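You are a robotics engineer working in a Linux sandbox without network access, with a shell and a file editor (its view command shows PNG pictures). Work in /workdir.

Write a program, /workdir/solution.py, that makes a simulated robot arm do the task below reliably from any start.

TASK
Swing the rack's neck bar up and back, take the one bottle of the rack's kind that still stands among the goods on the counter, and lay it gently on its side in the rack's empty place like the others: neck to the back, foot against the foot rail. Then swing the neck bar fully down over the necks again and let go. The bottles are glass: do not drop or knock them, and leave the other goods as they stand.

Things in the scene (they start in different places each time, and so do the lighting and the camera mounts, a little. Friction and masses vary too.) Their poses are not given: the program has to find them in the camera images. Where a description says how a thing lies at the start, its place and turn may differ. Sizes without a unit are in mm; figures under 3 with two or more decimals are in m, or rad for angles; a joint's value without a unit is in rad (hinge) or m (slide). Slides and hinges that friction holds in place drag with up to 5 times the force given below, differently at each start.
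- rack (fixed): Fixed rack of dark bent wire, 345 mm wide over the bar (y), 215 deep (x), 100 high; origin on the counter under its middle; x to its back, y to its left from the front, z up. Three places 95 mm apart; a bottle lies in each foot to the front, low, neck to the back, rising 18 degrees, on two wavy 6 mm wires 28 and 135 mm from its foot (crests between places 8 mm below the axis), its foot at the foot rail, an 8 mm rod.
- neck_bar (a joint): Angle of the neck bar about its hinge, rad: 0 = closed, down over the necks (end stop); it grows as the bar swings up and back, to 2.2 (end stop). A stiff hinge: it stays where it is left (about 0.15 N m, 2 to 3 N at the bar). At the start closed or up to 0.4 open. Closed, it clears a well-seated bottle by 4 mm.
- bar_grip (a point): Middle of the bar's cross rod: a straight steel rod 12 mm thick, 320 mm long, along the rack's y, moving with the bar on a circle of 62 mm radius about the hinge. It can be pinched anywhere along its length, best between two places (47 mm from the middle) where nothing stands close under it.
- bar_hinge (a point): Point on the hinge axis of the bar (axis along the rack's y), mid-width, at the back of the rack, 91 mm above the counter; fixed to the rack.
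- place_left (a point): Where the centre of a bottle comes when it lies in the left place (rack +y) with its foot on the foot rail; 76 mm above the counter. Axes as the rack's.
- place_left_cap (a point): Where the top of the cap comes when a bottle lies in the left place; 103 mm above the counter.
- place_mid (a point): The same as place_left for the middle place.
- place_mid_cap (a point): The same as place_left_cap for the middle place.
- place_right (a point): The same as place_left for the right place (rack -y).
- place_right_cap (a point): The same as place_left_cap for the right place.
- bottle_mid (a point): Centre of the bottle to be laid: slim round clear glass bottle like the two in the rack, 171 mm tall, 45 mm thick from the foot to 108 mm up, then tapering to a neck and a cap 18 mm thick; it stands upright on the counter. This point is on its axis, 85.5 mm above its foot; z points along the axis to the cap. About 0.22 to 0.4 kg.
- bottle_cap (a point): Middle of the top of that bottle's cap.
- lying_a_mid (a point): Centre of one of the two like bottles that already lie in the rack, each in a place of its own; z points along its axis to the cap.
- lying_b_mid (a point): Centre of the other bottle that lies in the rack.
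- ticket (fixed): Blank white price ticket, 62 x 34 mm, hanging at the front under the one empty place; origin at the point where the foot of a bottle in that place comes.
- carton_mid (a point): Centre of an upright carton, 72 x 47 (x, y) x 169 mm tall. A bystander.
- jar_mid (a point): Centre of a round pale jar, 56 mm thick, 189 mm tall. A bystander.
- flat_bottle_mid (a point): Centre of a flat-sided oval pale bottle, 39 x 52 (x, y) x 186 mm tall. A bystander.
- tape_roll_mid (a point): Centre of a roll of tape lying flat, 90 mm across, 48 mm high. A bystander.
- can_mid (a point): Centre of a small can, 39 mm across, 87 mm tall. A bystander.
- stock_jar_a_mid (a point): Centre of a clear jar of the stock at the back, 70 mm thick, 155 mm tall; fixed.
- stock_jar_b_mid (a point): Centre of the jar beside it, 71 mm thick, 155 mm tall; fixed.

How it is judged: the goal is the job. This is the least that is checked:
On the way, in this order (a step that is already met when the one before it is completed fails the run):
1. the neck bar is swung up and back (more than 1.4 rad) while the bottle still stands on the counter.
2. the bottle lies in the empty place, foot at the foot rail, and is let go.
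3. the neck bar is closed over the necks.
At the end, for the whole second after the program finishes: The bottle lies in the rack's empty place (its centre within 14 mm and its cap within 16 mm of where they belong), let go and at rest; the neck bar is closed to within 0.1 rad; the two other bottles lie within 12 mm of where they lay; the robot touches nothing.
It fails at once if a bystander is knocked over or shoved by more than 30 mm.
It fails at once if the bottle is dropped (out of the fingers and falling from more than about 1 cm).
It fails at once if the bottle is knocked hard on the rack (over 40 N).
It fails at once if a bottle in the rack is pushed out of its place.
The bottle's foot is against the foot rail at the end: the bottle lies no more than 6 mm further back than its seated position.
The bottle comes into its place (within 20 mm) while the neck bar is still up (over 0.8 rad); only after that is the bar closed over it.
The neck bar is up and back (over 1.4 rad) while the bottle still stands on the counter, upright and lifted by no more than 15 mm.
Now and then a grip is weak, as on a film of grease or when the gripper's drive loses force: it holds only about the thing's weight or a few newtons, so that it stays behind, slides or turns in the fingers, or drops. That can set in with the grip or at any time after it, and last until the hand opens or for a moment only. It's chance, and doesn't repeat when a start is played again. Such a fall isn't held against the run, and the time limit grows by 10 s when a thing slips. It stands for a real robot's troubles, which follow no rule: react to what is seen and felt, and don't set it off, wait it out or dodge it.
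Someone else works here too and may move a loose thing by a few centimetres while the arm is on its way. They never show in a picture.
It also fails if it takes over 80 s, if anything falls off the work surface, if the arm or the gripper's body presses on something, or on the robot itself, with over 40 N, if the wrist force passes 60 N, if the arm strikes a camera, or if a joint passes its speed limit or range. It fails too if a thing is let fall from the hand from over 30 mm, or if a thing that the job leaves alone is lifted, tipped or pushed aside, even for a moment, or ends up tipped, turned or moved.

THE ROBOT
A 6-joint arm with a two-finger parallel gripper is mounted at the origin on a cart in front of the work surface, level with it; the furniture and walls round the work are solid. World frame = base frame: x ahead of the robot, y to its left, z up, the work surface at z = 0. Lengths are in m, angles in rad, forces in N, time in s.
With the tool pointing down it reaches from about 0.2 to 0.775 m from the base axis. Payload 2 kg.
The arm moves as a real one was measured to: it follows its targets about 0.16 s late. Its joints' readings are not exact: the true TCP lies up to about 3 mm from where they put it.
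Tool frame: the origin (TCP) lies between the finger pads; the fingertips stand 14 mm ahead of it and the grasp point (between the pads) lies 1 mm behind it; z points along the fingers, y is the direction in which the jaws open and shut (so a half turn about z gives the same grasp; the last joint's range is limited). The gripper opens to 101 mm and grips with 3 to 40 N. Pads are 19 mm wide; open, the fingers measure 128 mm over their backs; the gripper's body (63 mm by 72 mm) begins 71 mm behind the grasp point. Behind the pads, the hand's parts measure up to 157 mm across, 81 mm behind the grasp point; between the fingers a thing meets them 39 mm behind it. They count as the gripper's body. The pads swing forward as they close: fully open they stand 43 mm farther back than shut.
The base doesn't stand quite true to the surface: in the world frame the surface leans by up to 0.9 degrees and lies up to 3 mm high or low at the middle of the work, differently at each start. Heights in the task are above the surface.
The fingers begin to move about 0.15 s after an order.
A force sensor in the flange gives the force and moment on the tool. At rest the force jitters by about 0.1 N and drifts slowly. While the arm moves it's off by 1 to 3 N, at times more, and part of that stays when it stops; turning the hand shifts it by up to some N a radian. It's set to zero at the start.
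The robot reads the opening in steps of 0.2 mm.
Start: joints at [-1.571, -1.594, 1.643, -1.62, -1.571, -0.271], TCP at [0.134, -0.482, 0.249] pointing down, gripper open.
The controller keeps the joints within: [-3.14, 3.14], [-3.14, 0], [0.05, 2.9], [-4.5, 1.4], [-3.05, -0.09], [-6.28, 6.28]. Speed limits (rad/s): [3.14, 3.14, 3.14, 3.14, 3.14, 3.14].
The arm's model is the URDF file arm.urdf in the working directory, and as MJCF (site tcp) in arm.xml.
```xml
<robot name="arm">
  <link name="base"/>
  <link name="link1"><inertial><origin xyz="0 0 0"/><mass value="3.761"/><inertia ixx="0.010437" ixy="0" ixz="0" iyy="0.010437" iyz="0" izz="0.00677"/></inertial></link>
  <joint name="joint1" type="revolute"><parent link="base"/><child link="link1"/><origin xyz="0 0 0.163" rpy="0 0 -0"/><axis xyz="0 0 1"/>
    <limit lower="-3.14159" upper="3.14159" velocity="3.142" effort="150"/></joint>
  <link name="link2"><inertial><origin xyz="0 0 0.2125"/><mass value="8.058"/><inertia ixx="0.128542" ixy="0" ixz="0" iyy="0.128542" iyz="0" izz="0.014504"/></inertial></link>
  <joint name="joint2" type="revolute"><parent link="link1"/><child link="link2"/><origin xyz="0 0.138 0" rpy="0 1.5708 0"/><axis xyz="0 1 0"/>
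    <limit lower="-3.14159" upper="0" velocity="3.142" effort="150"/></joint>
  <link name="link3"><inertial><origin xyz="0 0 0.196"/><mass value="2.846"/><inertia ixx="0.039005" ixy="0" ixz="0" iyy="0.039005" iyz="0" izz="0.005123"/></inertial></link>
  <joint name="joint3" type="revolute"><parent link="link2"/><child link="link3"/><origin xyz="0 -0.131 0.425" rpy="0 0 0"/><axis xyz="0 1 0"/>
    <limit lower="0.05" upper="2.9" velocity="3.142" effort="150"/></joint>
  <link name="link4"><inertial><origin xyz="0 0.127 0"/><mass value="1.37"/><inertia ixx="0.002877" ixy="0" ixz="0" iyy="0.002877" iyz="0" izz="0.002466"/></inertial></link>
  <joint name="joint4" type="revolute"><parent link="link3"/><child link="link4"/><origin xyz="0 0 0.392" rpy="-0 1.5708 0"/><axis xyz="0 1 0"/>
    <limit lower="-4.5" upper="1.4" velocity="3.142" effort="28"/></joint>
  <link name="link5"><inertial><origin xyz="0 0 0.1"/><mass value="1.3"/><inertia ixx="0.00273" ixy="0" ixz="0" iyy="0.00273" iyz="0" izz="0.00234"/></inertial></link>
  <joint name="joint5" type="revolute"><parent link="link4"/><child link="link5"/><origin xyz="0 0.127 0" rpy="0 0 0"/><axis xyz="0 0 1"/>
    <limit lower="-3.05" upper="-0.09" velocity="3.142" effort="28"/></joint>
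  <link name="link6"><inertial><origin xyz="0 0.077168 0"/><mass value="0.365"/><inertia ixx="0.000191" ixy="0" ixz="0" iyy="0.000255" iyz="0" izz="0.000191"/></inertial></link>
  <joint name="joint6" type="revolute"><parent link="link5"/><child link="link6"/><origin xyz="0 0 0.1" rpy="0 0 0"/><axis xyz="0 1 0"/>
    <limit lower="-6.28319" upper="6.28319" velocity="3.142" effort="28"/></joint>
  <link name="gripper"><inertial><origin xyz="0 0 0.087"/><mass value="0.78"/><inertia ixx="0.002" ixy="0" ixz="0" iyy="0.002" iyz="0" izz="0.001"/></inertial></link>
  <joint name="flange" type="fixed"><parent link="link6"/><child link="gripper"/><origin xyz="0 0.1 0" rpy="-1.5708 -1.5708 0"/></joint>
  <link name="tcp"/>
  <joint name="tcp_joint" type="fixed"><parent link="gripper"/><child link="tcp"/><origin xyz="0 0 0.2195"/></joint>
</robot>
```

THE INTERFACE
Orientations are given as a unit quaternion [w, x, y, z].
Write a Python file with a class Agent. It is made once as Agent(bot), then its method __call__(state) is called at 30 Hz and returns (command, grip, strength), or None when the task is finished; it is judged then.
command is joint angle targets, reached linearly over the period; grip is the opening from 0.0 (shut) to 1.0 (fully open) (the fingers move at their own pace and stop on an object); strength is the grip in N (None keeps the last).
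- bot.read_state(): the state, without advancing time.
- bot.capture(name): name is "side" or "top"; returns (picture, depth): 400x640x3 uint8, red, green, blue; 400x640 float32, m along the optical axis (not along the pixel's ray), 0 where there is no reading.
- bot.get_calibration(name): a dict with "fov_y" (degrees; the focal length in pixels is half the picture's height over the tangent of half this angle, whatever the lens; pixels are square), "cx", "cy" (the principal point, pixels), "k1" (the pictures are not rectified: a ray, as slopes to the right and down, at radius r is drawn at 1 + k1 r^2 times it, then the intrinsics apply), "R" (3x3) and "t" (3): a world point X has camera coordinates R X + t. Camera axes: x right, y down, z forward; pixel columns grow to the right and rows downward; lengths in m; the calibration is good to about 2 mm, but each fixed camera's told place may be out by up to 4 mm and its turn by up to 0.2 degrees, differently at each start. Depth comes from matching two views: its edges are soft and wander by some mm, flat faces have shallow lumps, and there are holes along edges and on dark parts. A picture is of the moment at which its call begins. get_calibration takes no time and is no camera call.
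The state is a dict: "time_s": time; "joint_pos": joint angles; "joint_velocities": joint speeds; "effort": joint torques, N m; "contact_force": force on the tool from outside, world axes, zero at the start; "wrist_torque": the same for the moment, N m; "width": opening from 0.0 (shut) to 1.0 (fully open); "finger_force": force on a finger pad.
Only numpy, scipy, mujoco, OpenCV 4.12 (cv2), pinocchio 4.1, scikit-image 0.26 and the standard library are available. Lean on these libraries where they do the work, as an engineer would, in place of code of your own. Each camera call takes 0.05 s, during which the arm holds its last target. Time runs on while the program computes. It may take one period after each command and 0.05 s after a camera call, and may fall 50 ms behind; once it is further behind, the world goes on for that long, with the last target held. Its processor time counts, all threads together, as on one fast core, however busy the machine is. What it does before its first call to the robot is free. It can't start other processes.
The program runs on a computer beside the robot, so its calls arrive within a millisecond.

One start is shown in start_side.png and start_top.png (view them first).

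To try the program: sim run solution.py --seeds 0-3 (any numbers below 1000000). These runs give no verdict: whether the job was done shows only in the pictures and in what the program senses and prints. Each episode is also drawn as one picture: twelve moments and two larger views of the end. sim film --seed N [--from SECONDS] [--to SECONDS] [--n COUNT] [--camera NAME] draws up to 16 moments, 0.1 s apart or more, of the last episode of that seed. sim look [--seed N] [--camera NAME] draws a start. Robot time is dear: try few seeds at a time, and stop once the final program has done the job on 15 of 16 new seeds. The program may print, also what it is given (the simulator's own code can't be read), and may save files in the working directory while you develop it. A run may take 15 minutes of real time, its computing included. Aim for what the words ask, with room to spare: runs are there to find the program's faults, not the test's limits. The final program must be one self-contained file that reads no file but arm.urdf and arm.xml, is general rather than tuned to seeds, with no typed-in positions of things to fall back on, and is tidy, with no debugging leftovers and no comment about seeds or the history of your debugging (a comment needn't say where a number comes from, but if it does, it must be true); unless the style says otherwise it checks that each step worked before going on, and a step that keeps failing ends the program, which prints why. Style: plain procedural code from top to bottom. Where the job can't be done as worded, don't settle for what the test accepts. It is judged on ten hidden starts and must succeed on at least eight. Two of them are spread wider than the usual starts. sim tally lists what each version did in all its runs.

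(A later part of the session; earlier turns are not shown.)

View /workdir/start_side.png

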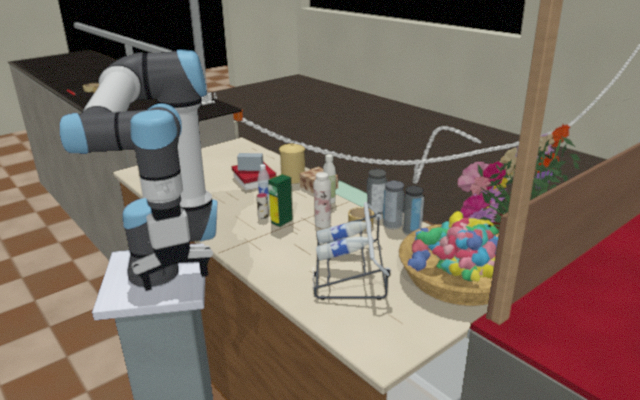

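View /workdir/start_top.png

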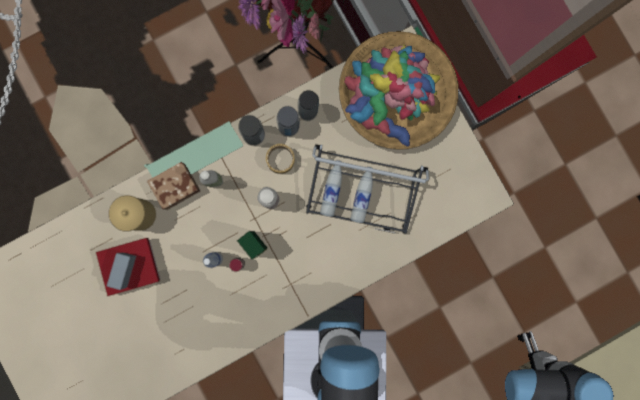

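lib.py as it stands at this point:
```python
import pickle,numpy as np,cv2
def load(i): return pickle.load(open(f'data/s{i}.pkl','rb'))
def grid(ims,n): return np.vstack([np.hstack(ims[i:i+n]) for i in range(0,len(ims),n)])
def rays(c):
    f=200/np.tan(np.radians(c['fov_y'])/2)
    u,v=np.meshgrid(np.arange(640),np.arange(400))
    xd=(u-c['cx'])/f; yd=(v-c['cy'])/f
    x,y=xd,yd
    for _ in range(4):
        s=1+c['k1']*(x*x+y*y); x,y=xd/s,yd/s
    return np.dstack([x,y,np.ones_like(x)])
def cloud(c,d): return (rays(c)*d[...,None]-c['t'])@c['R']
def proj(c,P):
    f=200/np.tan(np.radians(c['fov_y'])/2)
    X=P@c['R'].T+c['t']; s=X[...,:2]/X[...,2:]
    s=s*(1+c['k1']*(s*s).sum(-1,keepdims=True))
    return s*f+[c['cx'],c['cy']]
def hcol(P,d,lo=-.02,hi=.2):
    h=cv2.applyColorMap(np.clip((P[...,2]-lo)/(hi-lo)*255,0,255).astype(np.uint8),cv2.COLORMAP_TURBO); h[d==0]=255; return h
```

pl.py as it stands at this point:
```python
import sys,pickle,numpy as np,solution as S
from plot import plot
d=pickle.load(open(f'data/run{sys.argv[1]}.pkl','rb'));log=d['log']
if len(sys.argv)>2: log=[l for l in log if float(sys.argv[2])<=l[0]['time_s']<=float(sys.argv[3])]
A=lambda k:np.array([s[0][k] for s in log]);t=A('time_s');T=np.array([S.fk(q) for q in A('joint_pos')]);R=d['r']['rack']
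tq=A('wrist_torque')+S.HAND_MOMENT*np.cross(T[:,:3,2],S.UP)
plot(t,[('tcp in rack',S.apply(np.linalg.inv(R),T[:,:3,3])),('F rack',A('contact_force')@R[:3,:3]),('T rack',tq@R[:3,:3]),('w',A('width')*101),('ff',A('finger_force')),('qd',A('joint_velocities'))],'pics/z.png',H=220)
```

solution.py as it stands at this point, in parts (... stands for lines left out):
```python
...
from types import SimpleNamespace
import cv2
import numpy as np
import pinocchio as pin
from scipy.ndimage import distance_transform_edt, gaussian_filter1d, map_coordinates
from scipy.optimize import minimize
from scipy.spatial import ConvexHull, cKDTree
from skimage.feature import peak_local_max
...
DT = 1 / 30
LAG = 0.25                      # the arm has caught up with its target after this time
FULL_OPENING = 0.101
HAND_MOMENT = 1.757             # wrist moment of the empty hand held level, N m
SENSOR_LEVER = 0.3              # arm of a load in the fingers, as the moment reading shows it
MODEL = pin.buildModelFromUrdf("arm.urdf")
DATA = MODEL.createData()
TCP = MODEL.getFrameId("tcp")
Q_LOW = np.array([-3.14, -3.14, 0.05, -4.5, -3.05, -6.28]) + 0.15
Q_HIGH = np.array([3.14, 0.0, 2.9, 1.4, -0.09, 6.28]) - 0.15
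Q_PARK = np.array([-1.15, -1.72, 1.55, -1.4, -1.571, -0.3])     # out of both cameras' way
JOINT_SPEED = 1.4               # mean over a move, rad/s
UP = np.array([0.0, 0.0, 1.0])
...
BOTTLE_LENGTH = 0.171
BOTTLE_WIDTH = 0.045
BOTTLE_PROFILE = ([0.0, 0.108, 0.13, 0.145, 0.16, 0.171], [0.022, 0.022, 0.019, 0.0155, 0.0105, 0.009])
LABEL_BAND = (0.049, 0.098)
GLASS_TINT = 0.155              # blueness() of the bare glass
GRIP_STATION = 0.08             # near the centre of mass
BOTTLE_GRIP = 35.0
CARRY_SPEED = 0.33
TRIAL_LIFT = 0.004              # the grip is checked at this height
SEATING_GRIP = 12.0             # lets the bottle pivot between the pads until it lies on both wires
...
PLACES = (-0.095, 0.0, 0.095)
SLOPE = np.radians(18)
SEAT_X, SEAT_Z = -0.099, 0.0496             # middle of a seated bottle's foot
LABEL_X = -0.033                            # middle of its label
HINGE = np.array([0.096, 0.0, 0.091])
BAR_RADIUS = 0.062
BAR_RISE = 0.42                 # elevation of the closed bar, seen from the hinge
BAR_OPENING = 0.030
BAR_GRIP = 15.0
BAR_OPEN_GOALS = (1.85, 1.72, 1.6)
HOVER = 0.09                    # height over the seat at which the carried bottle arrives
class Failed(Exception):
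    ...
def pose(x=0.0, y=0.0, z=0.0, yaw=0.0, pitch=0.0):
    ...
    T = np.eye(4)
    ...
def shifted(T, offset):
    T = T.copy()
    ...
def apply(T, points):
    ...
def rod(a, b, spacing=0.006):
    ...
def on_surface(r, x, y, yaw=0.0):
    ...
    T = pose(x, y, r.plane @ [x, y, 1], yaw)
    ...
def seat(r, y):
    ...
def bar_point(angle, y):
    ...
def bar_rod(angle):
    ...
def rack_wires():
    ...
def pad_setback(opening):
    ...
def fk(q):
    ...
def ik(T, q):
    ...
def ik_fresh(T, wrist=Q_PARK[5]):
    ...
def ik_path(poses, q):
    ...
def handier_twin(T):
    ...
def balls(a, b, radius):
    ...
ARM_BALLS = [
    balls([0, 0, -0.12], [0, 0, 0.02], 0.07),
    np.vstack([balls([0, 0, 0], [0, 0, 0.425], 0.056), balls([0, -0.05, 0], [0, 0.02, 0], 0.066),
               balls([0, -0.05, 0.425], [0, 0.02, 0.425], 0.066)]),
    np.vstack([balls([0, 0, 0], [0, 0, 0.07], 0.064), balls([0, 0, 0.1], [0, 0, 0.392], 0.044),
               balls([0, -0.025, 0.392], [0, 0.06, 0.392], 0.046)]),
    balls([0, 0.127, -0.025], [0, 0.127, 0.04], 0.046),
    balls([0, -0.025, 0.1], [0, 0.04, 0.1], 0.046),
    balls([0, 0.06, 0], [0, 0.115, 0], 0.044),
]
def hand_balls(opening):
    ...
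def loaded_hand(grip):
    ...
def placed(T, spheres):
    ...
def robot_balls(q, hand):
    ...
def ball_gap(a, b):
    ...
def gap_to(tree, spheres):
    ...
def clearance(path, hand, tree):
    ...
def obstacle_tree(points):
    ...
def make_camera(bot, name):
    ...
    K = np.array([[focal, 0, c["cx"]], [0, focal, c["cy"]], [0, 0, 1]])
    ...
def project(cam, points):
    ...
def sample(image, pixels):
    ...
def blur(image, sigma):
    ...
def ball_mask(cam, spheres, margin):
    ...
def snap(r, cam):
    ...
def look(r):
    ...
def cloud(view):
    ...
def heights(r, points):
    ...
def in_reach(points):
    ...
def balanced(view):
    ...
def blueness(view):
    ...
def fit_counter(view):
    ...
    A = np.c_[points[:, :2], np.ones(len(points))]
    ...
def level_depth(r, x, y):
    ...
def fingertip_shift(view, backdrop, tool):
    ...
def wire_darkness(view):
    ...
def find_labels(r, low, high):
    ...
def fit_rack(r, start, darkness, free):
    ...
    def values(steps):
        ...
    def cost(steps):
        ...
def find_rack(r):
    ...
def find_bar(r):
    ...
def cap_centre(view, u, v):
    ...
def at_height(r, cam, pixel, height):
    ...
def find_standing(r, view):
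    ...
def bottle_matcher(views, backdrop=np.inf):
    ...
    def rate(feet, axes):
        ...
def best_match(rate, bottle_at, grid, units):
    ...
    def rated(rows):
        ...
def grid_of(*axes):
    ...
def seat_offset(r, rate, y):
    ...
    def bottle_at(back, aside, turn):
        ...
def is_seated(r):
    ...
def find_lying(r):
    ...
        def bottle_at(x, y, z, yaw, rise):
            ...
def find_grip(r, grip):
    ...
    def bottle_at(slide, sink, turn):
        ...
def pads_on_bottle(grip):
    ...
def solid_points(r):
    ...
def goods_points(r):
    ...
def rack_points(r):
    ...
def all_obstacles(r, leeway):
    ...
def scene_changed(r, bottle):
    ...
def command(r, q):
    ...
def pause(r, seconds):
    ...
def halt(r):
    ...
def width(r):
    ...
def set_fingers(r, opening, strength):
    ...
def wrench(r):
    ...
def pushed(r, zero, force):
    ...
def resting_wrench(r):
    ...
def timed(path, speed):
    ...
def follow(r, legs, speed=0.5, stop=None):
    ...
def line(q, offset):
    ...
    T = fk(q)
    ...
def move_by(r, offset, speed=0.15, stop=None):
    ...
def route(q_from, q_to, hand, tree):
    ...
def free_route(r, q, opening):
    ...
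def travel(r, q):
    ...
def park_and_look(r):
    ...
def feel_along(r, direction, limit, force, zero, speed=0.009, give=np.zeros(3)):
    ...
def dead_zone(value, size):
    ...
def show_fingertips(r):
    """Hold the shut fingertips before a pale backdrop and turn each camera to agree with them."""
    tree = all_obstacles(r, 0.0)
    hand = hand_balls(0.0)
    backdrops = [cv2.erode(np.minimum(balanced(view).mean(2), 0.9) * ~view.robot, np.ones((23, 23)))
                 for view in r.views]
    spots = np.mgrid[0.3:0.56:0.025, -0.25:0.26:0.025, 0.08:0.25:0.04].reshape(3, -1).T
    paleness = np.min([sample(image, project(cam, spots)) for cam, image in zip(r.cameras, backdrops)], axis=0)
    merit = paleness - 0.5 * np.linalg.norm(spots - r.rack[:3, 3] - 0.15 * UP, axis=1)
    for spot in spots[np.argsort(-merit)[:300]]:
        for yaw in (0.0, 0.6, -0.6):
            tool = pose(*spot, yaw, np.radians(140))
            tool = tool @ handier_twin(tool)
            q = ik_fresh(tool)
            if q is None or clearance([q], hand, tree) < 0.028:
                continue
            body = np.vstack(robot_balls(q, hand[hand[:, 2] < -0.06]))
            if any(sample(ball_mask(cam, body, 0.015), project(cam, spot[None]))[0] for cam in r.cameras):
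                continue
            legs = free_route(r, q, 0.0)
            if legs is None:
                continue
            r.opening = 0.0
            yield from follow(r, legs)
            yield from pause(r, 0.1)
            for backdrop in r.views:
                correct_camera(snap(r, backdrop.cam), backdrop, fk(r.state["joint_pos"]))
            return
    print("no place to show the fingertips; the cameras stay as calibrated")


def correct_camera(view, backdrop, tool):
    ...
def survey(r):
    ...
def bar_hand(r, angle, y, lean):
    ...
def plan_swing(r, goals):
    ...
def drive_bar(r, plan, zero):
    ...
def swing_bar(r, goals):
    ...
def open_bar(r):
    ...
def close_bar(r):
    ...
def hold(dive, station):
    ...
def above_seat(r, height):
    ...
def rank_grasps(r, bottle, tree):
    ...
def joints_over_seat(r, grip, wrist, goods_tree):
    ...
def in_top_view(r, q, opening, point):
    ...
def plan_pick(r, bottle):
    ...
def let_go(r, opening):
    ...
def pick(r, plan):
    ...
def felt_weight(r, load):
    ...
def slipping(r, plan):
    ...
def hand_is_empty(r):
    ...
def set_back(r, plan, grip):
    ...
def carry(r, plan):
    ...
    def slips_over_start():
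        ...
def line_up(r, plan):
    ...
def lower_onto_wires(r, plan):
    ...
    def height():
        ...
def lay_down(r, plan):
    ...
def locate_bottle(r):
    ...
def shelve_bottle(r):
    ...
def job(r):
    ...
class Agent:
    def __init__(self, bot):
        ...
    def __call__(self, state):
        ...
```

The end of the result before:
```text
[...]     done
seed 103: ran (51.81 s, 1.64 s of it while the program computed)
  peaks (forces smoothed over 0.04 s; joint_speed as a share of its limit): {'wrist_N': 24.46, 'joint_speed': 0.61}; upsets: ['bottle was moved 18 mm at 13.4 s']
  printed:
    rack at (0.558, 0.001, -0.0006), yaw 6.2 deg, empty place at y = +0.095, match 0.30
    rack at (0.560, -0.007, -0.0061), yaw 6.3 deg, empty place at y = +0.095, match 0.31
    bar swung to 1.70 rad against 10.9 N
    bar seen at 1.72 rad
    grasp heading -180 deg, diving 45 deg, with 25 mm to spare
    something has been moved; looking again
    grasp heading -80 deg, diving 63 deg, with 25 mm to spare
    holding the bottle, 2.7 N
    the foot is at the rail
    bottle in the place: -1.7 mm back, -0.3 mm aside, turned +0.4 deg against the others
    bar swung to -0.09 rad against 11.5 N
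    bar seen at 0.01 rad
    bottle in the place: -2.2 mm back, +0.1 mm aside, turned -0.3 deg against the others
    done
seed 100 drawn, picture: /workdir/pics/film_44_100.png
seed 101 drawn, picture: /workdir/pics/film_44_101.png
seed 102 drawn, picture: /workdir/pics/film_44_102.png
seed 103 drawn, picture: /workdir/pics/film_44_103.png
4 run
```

```bash
cd /workdir; sed -i 's/backdrop and turn each camera to agree/backdrop and shift each camera to agree/' solution.py; for s in 200-203 204-207; do sim run solution.py --seeds $s | grep -vE "corrected|rack at|printed|bar swung"; done
```

```text
seed 200: ran (48.76 s, 1.19 s of it while the program computed)
  peaks (forces smoothed over 0.04 s; joint_speed as a share of its limit): {'wrist_N': 22.2, 'joint_speed': 0.62}
    bar seen at 1.71 rad
    grasp heading -50 deg, diving 45 deg, with 25 mm to spare
    holding the bottle, 3.7 N
    the foot is at the rail
    bottle in the place: +0.6 mm back, +1.1 mm aside, turned -0.2 deg against the others
    bar seen at 0.01 rad
    bottle in the place: -0.3 mm back, +0.3 mm aside, turned +0.4 deg against the others
    done
seed 201: ran (45.11 s, 1.01 s of it while the program computed)
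  peaks (forces smoothed over 0.04 s; joint_speed as a share of its limit): {'wrist_N': 26.15, 'joint_speed': 0.56}
    bar seen at 1.84 rad
    grasp heading 10 deg, diving 45 deg, with 25 mm to spare
    holding the bottle, 3.3 N
    the foot is at the rail
    bottle in the place: -1.9 mm back, +0.7 mm aside, turned -0.9 deg against the others
    bar seen at -0.00 rad
    bottle in the place: -1.6 mm back, +1.0 mm aside, turned -1.2 deg against the others
    done
seed 202: ran (49.71 s, 1.27 s of it while the program computed)
  peaks (forces smoothed over 0.04 s; joint_speed as a share of its limit): {'wrist_N': 18.21, 'joint_speed': 0.62}
    bar seen at 1.87 rad
    grasp heading 140 deg, diving 45 deg, with 10 mm to spare
    holding the bottle, 3.1 N
    the foot is at the rail
    bottle in the place: -0.5 mm back, -0.9 mm aside, turned +0.3 deg against the others
    bar seen at 0.03 rad
    bottle in the place: +0.6 mm back, +0.0 mm aside, turned -0.6 deg against the others
    done
seed 203: ran (51.76 s, 1.66 s of it while the program computed)
  peaks (forces smoothed over 0.04 s; joint_speed as a share of its limit): {'wrist_N': 29.92, 'joint_speed': 0.56}; upsets: ['bottle was moved 23 mm at 14.8 s']
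    bar seen at 1.83 rad
    grasp heading -50 deg, diving 45 deg, with 25 mm to spare
    something has been moved; looking again
    grasp heading -20 deg, diving 45 deg, with 25 mm to spare
    holding the bottle, 3.4 N
    the foot is at the rail
    bottle in the place: -0.7 mm back, +0.3 mm aside, turned -0.5 deg against the others
    bar seen at -0.05 rad
    bottle in the place: +0.2 mm back, +0.0 mm aside, turned +0.1 deg against the others
    done
seed 200 drawn, picture: /workdir/pics/film_48_200.png
seed 201 drawn, picture: /workdir/pics/film_48_201.png
seed 202 drawn, picture: /workdir/pics/film_48_202.png
seed 203 drawn, picture: /workdir/pics/film_48_203.png
4 run
seed 204: ran (48.01 s, 1.24 s of it while the program computed)
  peaks (forces smoothed over 0.04 s; joint_speed as a share of its limit): {'wrist_N': 20.32, 'joint_speed': 0.62}
    bar seen at 1.83 rad
    grasp heading -90 deg, diving 45 deg, with 18 mm to spare
    holding the bottle, 3.4 N
    the foot is at the rail
    bottle in the place: -0.9 mm back, +0.7 mm aside, turned -0.6 deg against the others
    bar seen at -0.06 rad
    bottle in the place: -0.8 mm back, +0.9 mm aside, turned -0.9 deg against the others
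    done
seed 205: ran (51.01 s, 1.64 s of it while the program computed)
  peaks (forces smoothed over 0.04 s; joint_speed as a share of its limit): {'wrist_N': 23.76, 'joint_speed': 0.56}; upsets: ['bottle was moved 21 mm at 13.4 s']
    bar seen at 1.65 rad
    grasp heading 10 deg, diving 45 deg, with 25 mm to spare
    something has been moved; looking again
    grasp heading -10 deg, diving 45 deg, with 25 mm to spare
    holding the bottle, 3.9 N
    the foot is at the rail
    bottle in the place: +2.3 mm back, -0.4 mm aside, turned +0.1 deg against the others
    bar seen at -0.05 rad
    bottle in the place: +0.7 mm back, +0.0 mm aside, turned -0.1 deg against the others
    done
seed 206: ran (54.03 s, 1.63 s of it while the program computed)
  peaks (forces smoothed over 0.04 s; joint_speed as a share of its limit): {'wrist_N': 22.69, 'joint_speed': 0.62}; upsets: ['bottle was moved 22 mm at 16.1 s']
    bar seen at 1.83 rad
    grasp heading -0 deg, diving 45 deg, with 25 mm to spare
    something has been moved; looking again
    grasp heading -0 deg, diving 45 deg, with 25 mm to spare
    holding the bottle, 3.7 N
    the foot is at the rail
    bottle in the place: +1.2 mm back, -1.3 mm aside, turned +0.8 deg against the others
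    bar seen at 0.01 rad
    bottle in the place: +1.3 mm back, +0.4 mm aside, turned -0.3 deg against the others
    done
seed 207: ran (52.38 s, 1.48 s of it while the program computed)
  peaks (forces smoothed over 0.04 s; joint_speed as a share of its limit): {'wrist_N': 26.25, 'joint_speed': 0.57}; upsets: ['bottle was moved 16 mm at 14.0 s']
    bar seen at 1.84 rad
    grasp heading 30 deg, diving 45 deg, with 25 mm to spare
    something has been moved; looking again
    grasp heading 30 deg, diving 45 deg, with 25 mm to spare
    holding the bottle, 2.9 N
    the foot is at the rail
    bottle in the place: -1.6 mm back, -0.9 mm aside, turned +0.2 deg against the others
    bar seen at 0.01 rad
    bottle in the place: -2.0 mm back, -0.9 mm aside, turned +0.1 deg against the others
    done
seed 204 drawn, picture: /workdir/pics/film_52_204.png
seed 205 drawn, picture: /workdir/pics/film_52_205.png
seed 206 drawn, picture: /workdir/pics/film_52_206.png
seed 207 drawn, picture: /workdir/pics/film_52_207.png
4 run
```

```bash
cd /workdir; for s in 208-211 212-215; do sim run solution.py --seeds $s | grep -vE "corrected|rack at|printed|bar swung"; done
```

```text
seed 208: ran (46.39 s, 0.96 s of it while the program computed)
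  peaks (forces smoothed over 0.04 s; joint_speed as a share of its limit): {'wrist_N': 21.1, 'joint_speed': 0.54}
    bar seen at 1.84 rad
    grasp heading 10 deg, diving 45 deg, with 25 mm to spare
    holding the bottle, 3.6 N
    the foot is at the rail
    bottle in the place: -0.3 mm back, +0.9 mm aside, turned -0.3 deg against the others
    bar seen at 0.03 rad
    bottle in the place: -0.7 mm back, +1.2 mm aside, turned -0.6 deg against the others
    done
seed 209: ran (47.29 s, 1.23 s of it while the program computed)
  peaks (forces smoothed over 0.04 s; joint_speed as a share of its limit): {'wrist_N': 21.79, 'joint_speed': 0.59}
    bar seen at 1.71 rad
    grasp heading 0 deg, diving 45 deg, with 25 mm to spare
    holding the bottle, 3.6 N
    the foot is at the rail
    bottle in the place: -0.1 mm back, -0.3 mm aside, turned +0.9 deg against the others
    bar seen at 0.03 rad
    bottle in the place: +0.9 mm back, -0.1 mm aside, turned +0.5 deg against the others
    done
seed 210: ran (50.54 s, 1.48 s of it while the program computed)
  peaks (forces smoothed over 0.04 s; joint_speed as a share of its limit): {'wrist_N': 26.44, 'joint_speed': 0.59}; upsets: ['bottle was moved 23 mm at 14.3 s']
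    bar seen at 1.84 rad
    grasp heading 0 deg, diving 45 deg, with 25 mm to spare
    something has been moved; looking again
    grasp heading -10 deg, diving 45 deg, with 25 mm to spare
    holding the bottle, 3.6 N
    the foot is at the rail
    bottle in the place: -2.6 mm back, +0.7 mm aside, turned -0.1 deg against the others
    bar seen at 0.01 rad
    bottle in the place: -2.2 mm back, +0.9 mm aside, turned -0.5 deg against the others
    done
seed 211: ran (49.67 s, 1.43 s of it while the program computed)
  peaks (forces smoothed over 0.04 s; joint_speed as a share of its limit): {'wrist_N': 21.98, 'joint_speed': 0.57}; upsets: ['bottle was moved 22 mm at 13.1 s']
    bar seen at 1.75 rad
    grasp heading -0 deg, diving 45 deg, with 25 mm to spare
    something has been moved; looking again
    grasp heading 20 deg, diving 45 deg, with 25 mm to spare
    holding the bottle, 3.0 N
    the foot is at the rail
    bottle in the place: -0.4 mm back, -0.0 mm aside, turned -0.7 deg against the others
    bar seen at 0.01 rad
    bottle in the place: +0.4 mm back, +0.3 mm aside, turned -0.7 deg against the others
    done
seed 208 drawn, picture: /workdir/pics/film_56_208.png
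seed 209 drawn, picture: /workdir/pics/film_56_209.png
seed 210 drawn, picture: /workdir/pics/film_56_210.png
seed 211 drawn, picture: /workdir/pics/film_56_211.png
4 run
seed 212: ran (45.4 s, 1.1 s of it while the program computed)
  peaks (forces smoothed over 0.04 s; joint_speed as a share of its limit): {'wrist_N': 20.13, 'joint_speed': 0.54}
    bar seen at 1.83 rad
    grasp heading 60 deg, diving 45 deg, with 25 mm to spare
    holding the bottle, 3.4 N
    the foot is at the rail
    bottle in the place: -2.6 mm back, +1.0 mm aside, turned -1.4 deg against the others
    bar seen at -0.00 rad
    bottle in the place: -1.9 mm back, +0.2 mm aside, turned -0.8 deg against the others
    done
seed 213: ran (45.38 s, 1.15 s of it while the program computed)
  peaks (forces smoothed over 0.04 s; joint_speed as a share of its limit): {'wrist_N': 25.49, 'joint_speed': 0.53}
    bar seen at 1.80 rad
    grasp heading 20 deg, diving 45 deg, with 25 mm to spare
    holding the bottle, 2.4 N
    the foot is at the rail
    bottle in the place: -2.4 mm back, -0.2 mm aside, turned -0.4 deg against the others
    bar seen at 0.01 rad
    bottle in the place: -1.5 mm back, -0.1 mm aside, turned -0.5 deg against the others
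    done
seed 214: ran (50.12 s, 1.58 s of it while the program computed)
  peaks (forces smoothed over 0.04 s; joint_speed as a share of its limit): {'wrist_N': 21.4, 'joint_speed': 0.58}; upsets: ['bottle was moved 24 mm at 14.1 s']
    bar seen at 1.72 rad
    grasp heading 90 deg, diving 45 deg, with 25 mm to spare
    something has been moved; looking again
    grasp heading 60 deg, diving 45 deg, with 25 mm to spare
    holding the bottle, 3.2 N
    the foot is at the rail
    bottle in the place: -3.5 mm back, -0.0 mm aside, turned -0.7 deg against the others
    bar seen at -0.00 rad
    bottle in the place: -3.1 mm back, -1.3 mm aside, turned -0.0 deg against the others
    done
seed 215: ran (49.24 s, 1.48 s of it while the program computed)
  peaks (forces smoothed over 0.04 s; joint_speed as a share of its limit): {'wrist_N': 24.68, 'joint_speed': 0.53}; upsets: ['bottle was moved 25 mm at 13.4 s']
    bar seen at 1.84 rad
    grasp heading 10 deg, diving 45 deg, with 24 mm to spare
    something has been moved; looking again
    grasp heading 20 deg, diving 55 deg, with 25 mm to spare
    holding the bottle, 3.4 N
    the foot is at the rail
    bottle in the place: -0.4 mm back, -0.5 mm aside, turned +0.7 deg against the others
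    bar seen at 0.06 rad
    bottle in the place: +1.6 mm back, -2.1 mm aside, turned +1.6 deg against the others
    done
seed 212 drawn, picture: /workdir/pics/film_60_212.png
seed 213 drawn, picture: /workdir/pics/film_60_213.png
seed 214 drawn, picture: /workdir/pics/film_60_214.png
seed 215 drawn, picture: /workdir/pics/film_60_215.png
4 run
```

```bash
cd /workdir; for s in $(seq 200 215); do f=$(sim film --seed $s --n 2 --camera top | grep -o '/workdir.*png'); cp $f pics/fl$s.png; done; python3 - <<'E'
import cv2,numpy as np
from lib import grid
o=[]
for s in range(200,216):
    im=cv2.imread(f'pics/fl{s}.png');w=im.shape[1]//2;a,b=im[:,:w],im[:,w:]
    d=np.abs(a.astype(int)-b).max(2)>25;c=b.copy();e=(b*.35+150).astype(np.uint8);e[d]=(0,0,255)
    x=np.hstack([c[90:340,150:470],e[90:340,150:470]]);cv2.putText(x,str(s),(4,16),0,.6,(0,255,255),2);o.append(x)
o+=[o[0]*0]*2
cv2.imwrite('pics/z.png',grid(o,3))
E
cat > fake.py <<'E'
# kinematic dry run of the recovery branches on recorded pictures
import pickle,numpy as np,solution as S,rep
from types import SimpleNamespace as N
def drive(r,g,ff=34,w=.043):
    try:
        while True:
            q,op,_=next(g);r.state=dict(r.state,joint_pos=q,width=op if op>0 else w/.101,finger_force=ff,contact_force=np.zeros(3),wrist_torque=-S.HAND_MOMENT*np.cross(S.fk(q)[:3,2],S.UP))
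    except StopIteration as e:return e.value
    except S.Failed as e:return 'Failed: %s'%e
r,V,d=rep.load('1001')
for c in r.cameras:c.blue_gain=1.
r.views=V[4:6];r.bar=1.84;r.q=S.Q_PARK;r.state=V[4].state;r.opening=.03;r.strength=15
S.scene_changed=lambda *a:False
p=S.plan_pick(r,S.find_standing(r,V[4]));print('stays behind ->',drive(r,S.pick(r,p)))
r.q=p.carry[0][0];r.opening=0;print('weak lift ->',drive(r,S.carry(r,p),ff=3))
r.q=p.q_over;r.opening=0;drive(r,S.pause(r,.1));S.find_grip=lambda r,g:S.pose(z=.05)@g;print('slid to neck ->',drive(r,S.lay_down(r,p)))
r.q=p.q_over;r.opening=0;drive(r,S.pause(r,.1));S.find_grip=lambda r,g:g;print('no wires ->',drive(r,S.lay_down(r,p)))
E
python3 - <<'E'
import re
s=open('/workdir/rep.py').read()
E
python3 fake.py; sim tally | tail -25
```

View /workdir/pics/z.png

```text
grasp heading 30 deg, diving 45 deg, with 9 mm to spare
the grip does not hold; gripping again
stays behind -> False
the bottle slips as it is lifted; setting it back
weak lift -> False
it cannot be laid like this; setting it back
slid to neck -> None
the wires were not felt where they should be; lifting again
the wires were not felt where they should be; lifting again
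the wires were not felt where they should be; lifting again
no wires -> Failed: the bottle does not come to rest on the wires
versions 1-1: 8 runs
version 2, cal.py: 1 runs, on seeds 3; peak wrist force 2 N, highest fall 0 mm, largest shift of a thing to be left alone 0 mm
version 3, grab.py: 12 runs, on seeds 8-19; peak wrist force 0 N, highest fall 0 mm, largest shift of a thing to be left alone 0 mm
version 4, dev.py: 2 runs, on seeds 2-3; peak wrist force 25 N, highest fall 0 mm, largest shift of a thing to be left alone 0 mm
version 5, dev.py: 4 runs, on seeds 0-1,4,14; peak wrist force 29 N, highest fall 0 mm, largest shift of a thing to be left alone 0 mm
version 6, dev.py: 8 runs, on seeds 4-11; peak wrist force 26 N, highest fall 0 mm, largest shift of a thing to be left alone 0 mm
version 7, dev.py: 1 runs, on seeds 7; peak wrist force 25 N, highest fall 0 mm, largest shift of a thing to be left alone 0 mm
version 8, dev.py: 1 runs, on seeds 10; peak wrist force 17 N, highest fall 50 mm, largest shift of a thing to be left alone 3 mm
version 9, dev.py: 1 runs, on seeds 11; peak wrist force 12 N, highest fall 47 mm, largest shift of a thing to be left alone 1 mm
version 10, dev.py: 1 runs, on seeds 12; peak wrist force 25 N, highest fall 0 mm, largest shift of a thing to be left alone 0 mm
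version 11, dev.py: 1 runs, on seeds 13; peak wrist force 18 N, highest fall 0 mm, largest shift of a thing to be left alone 0 mm
version 12, solution.py: 4 runs, on seeds 100-103; peak wrist force 24 N, highest fall 0 mm, largest shift of a thing to be left alone 0 mm
version 13, solution.py as it stands: 16 runs, on seeds 200-215; peak wrist force 30 N, highest fall 0 mm, largest shift of a thing to be left alone 0 mm
```

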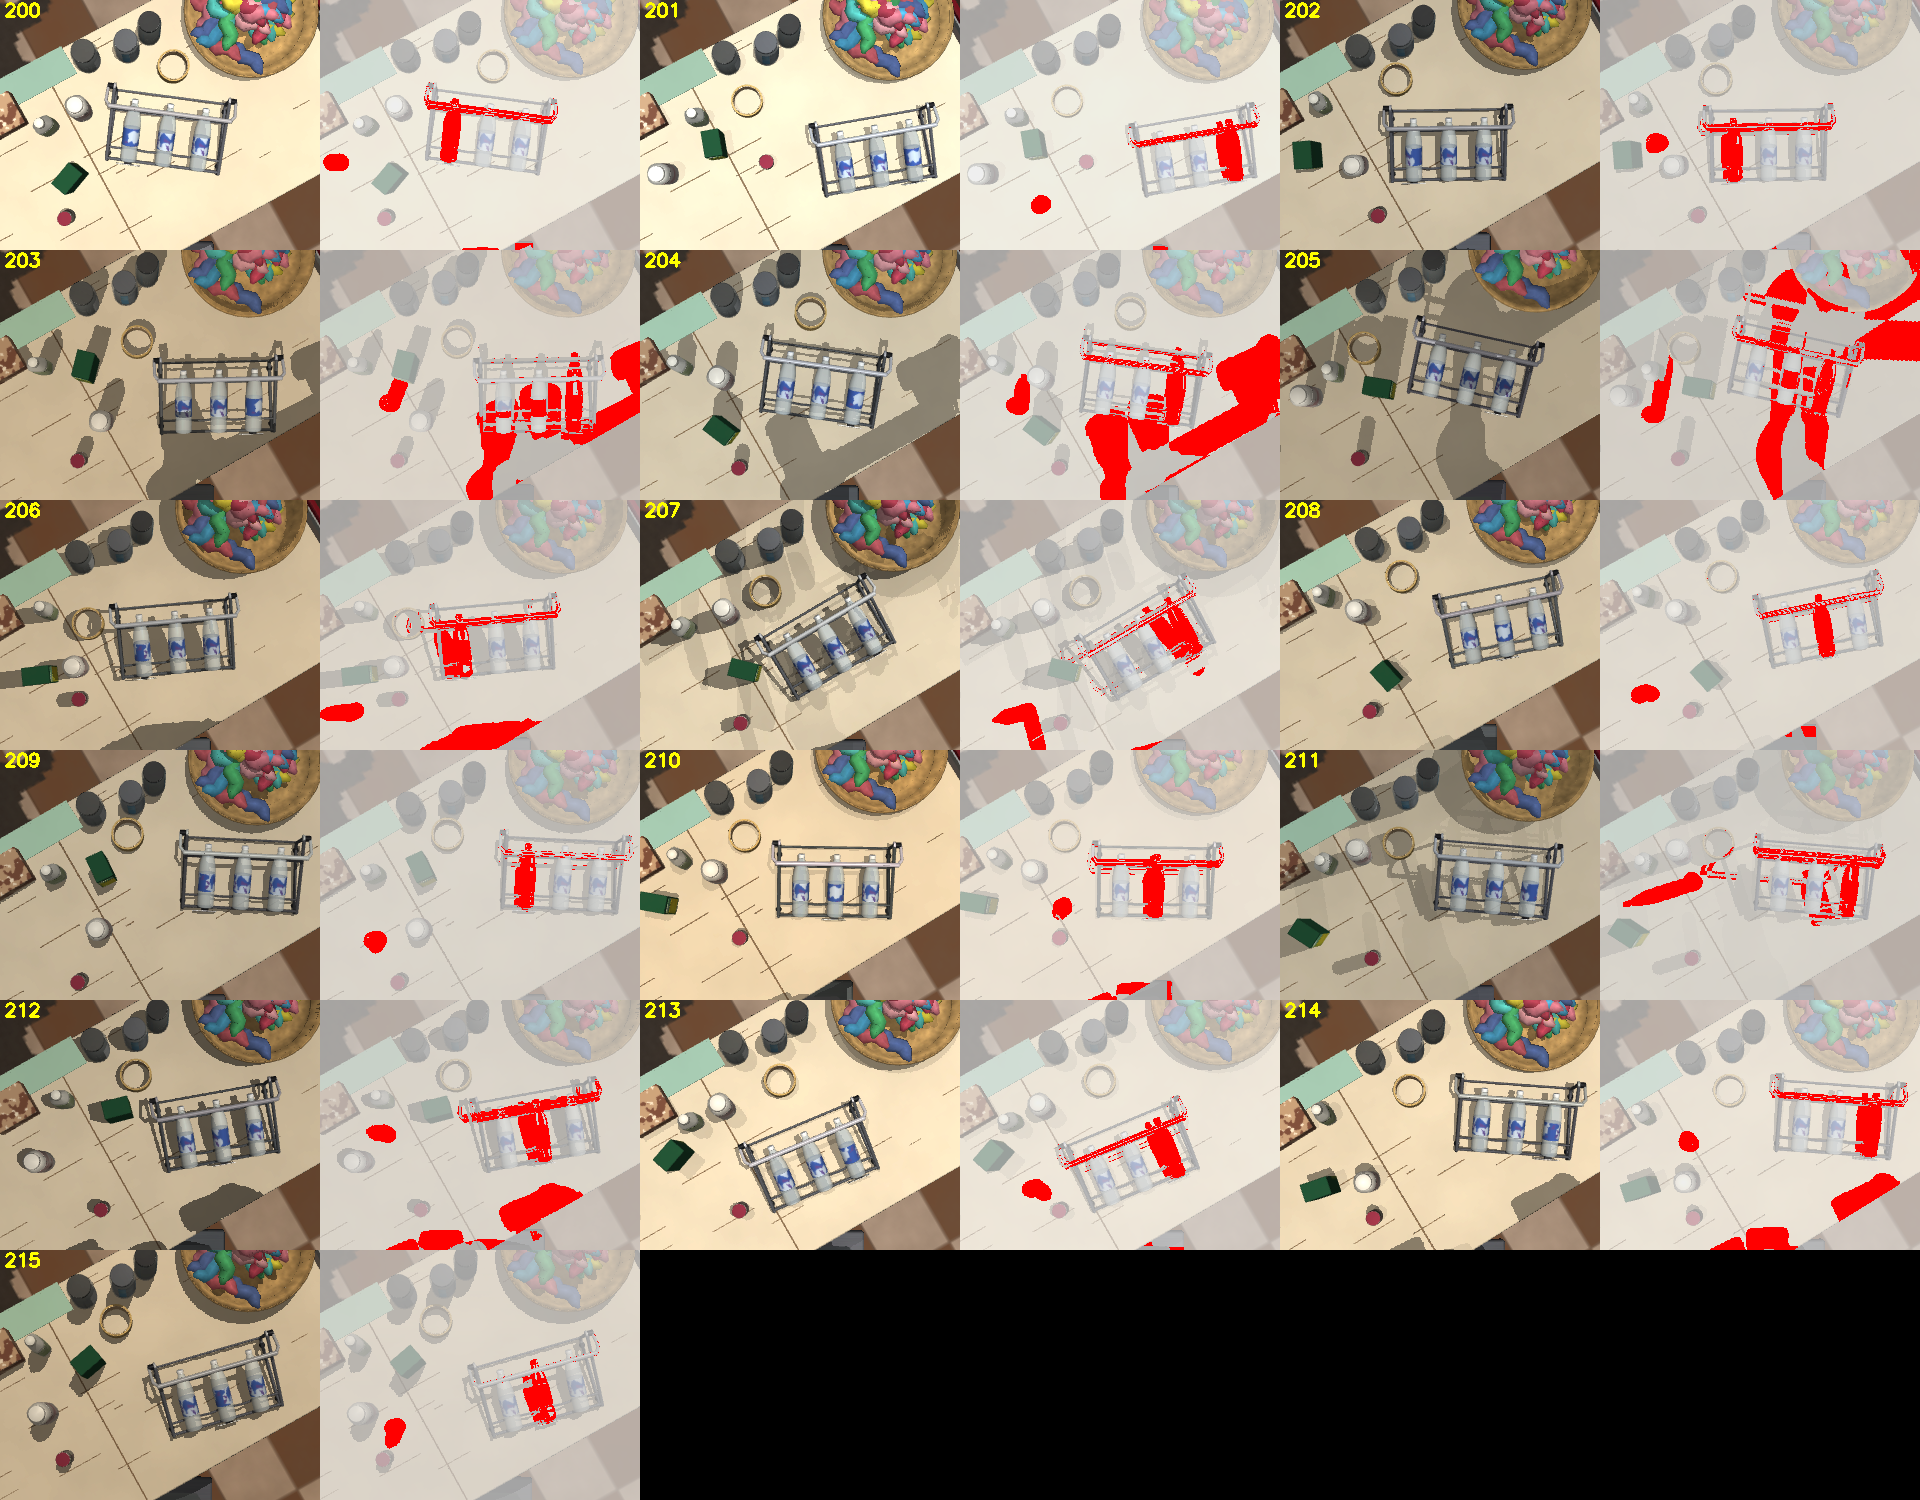

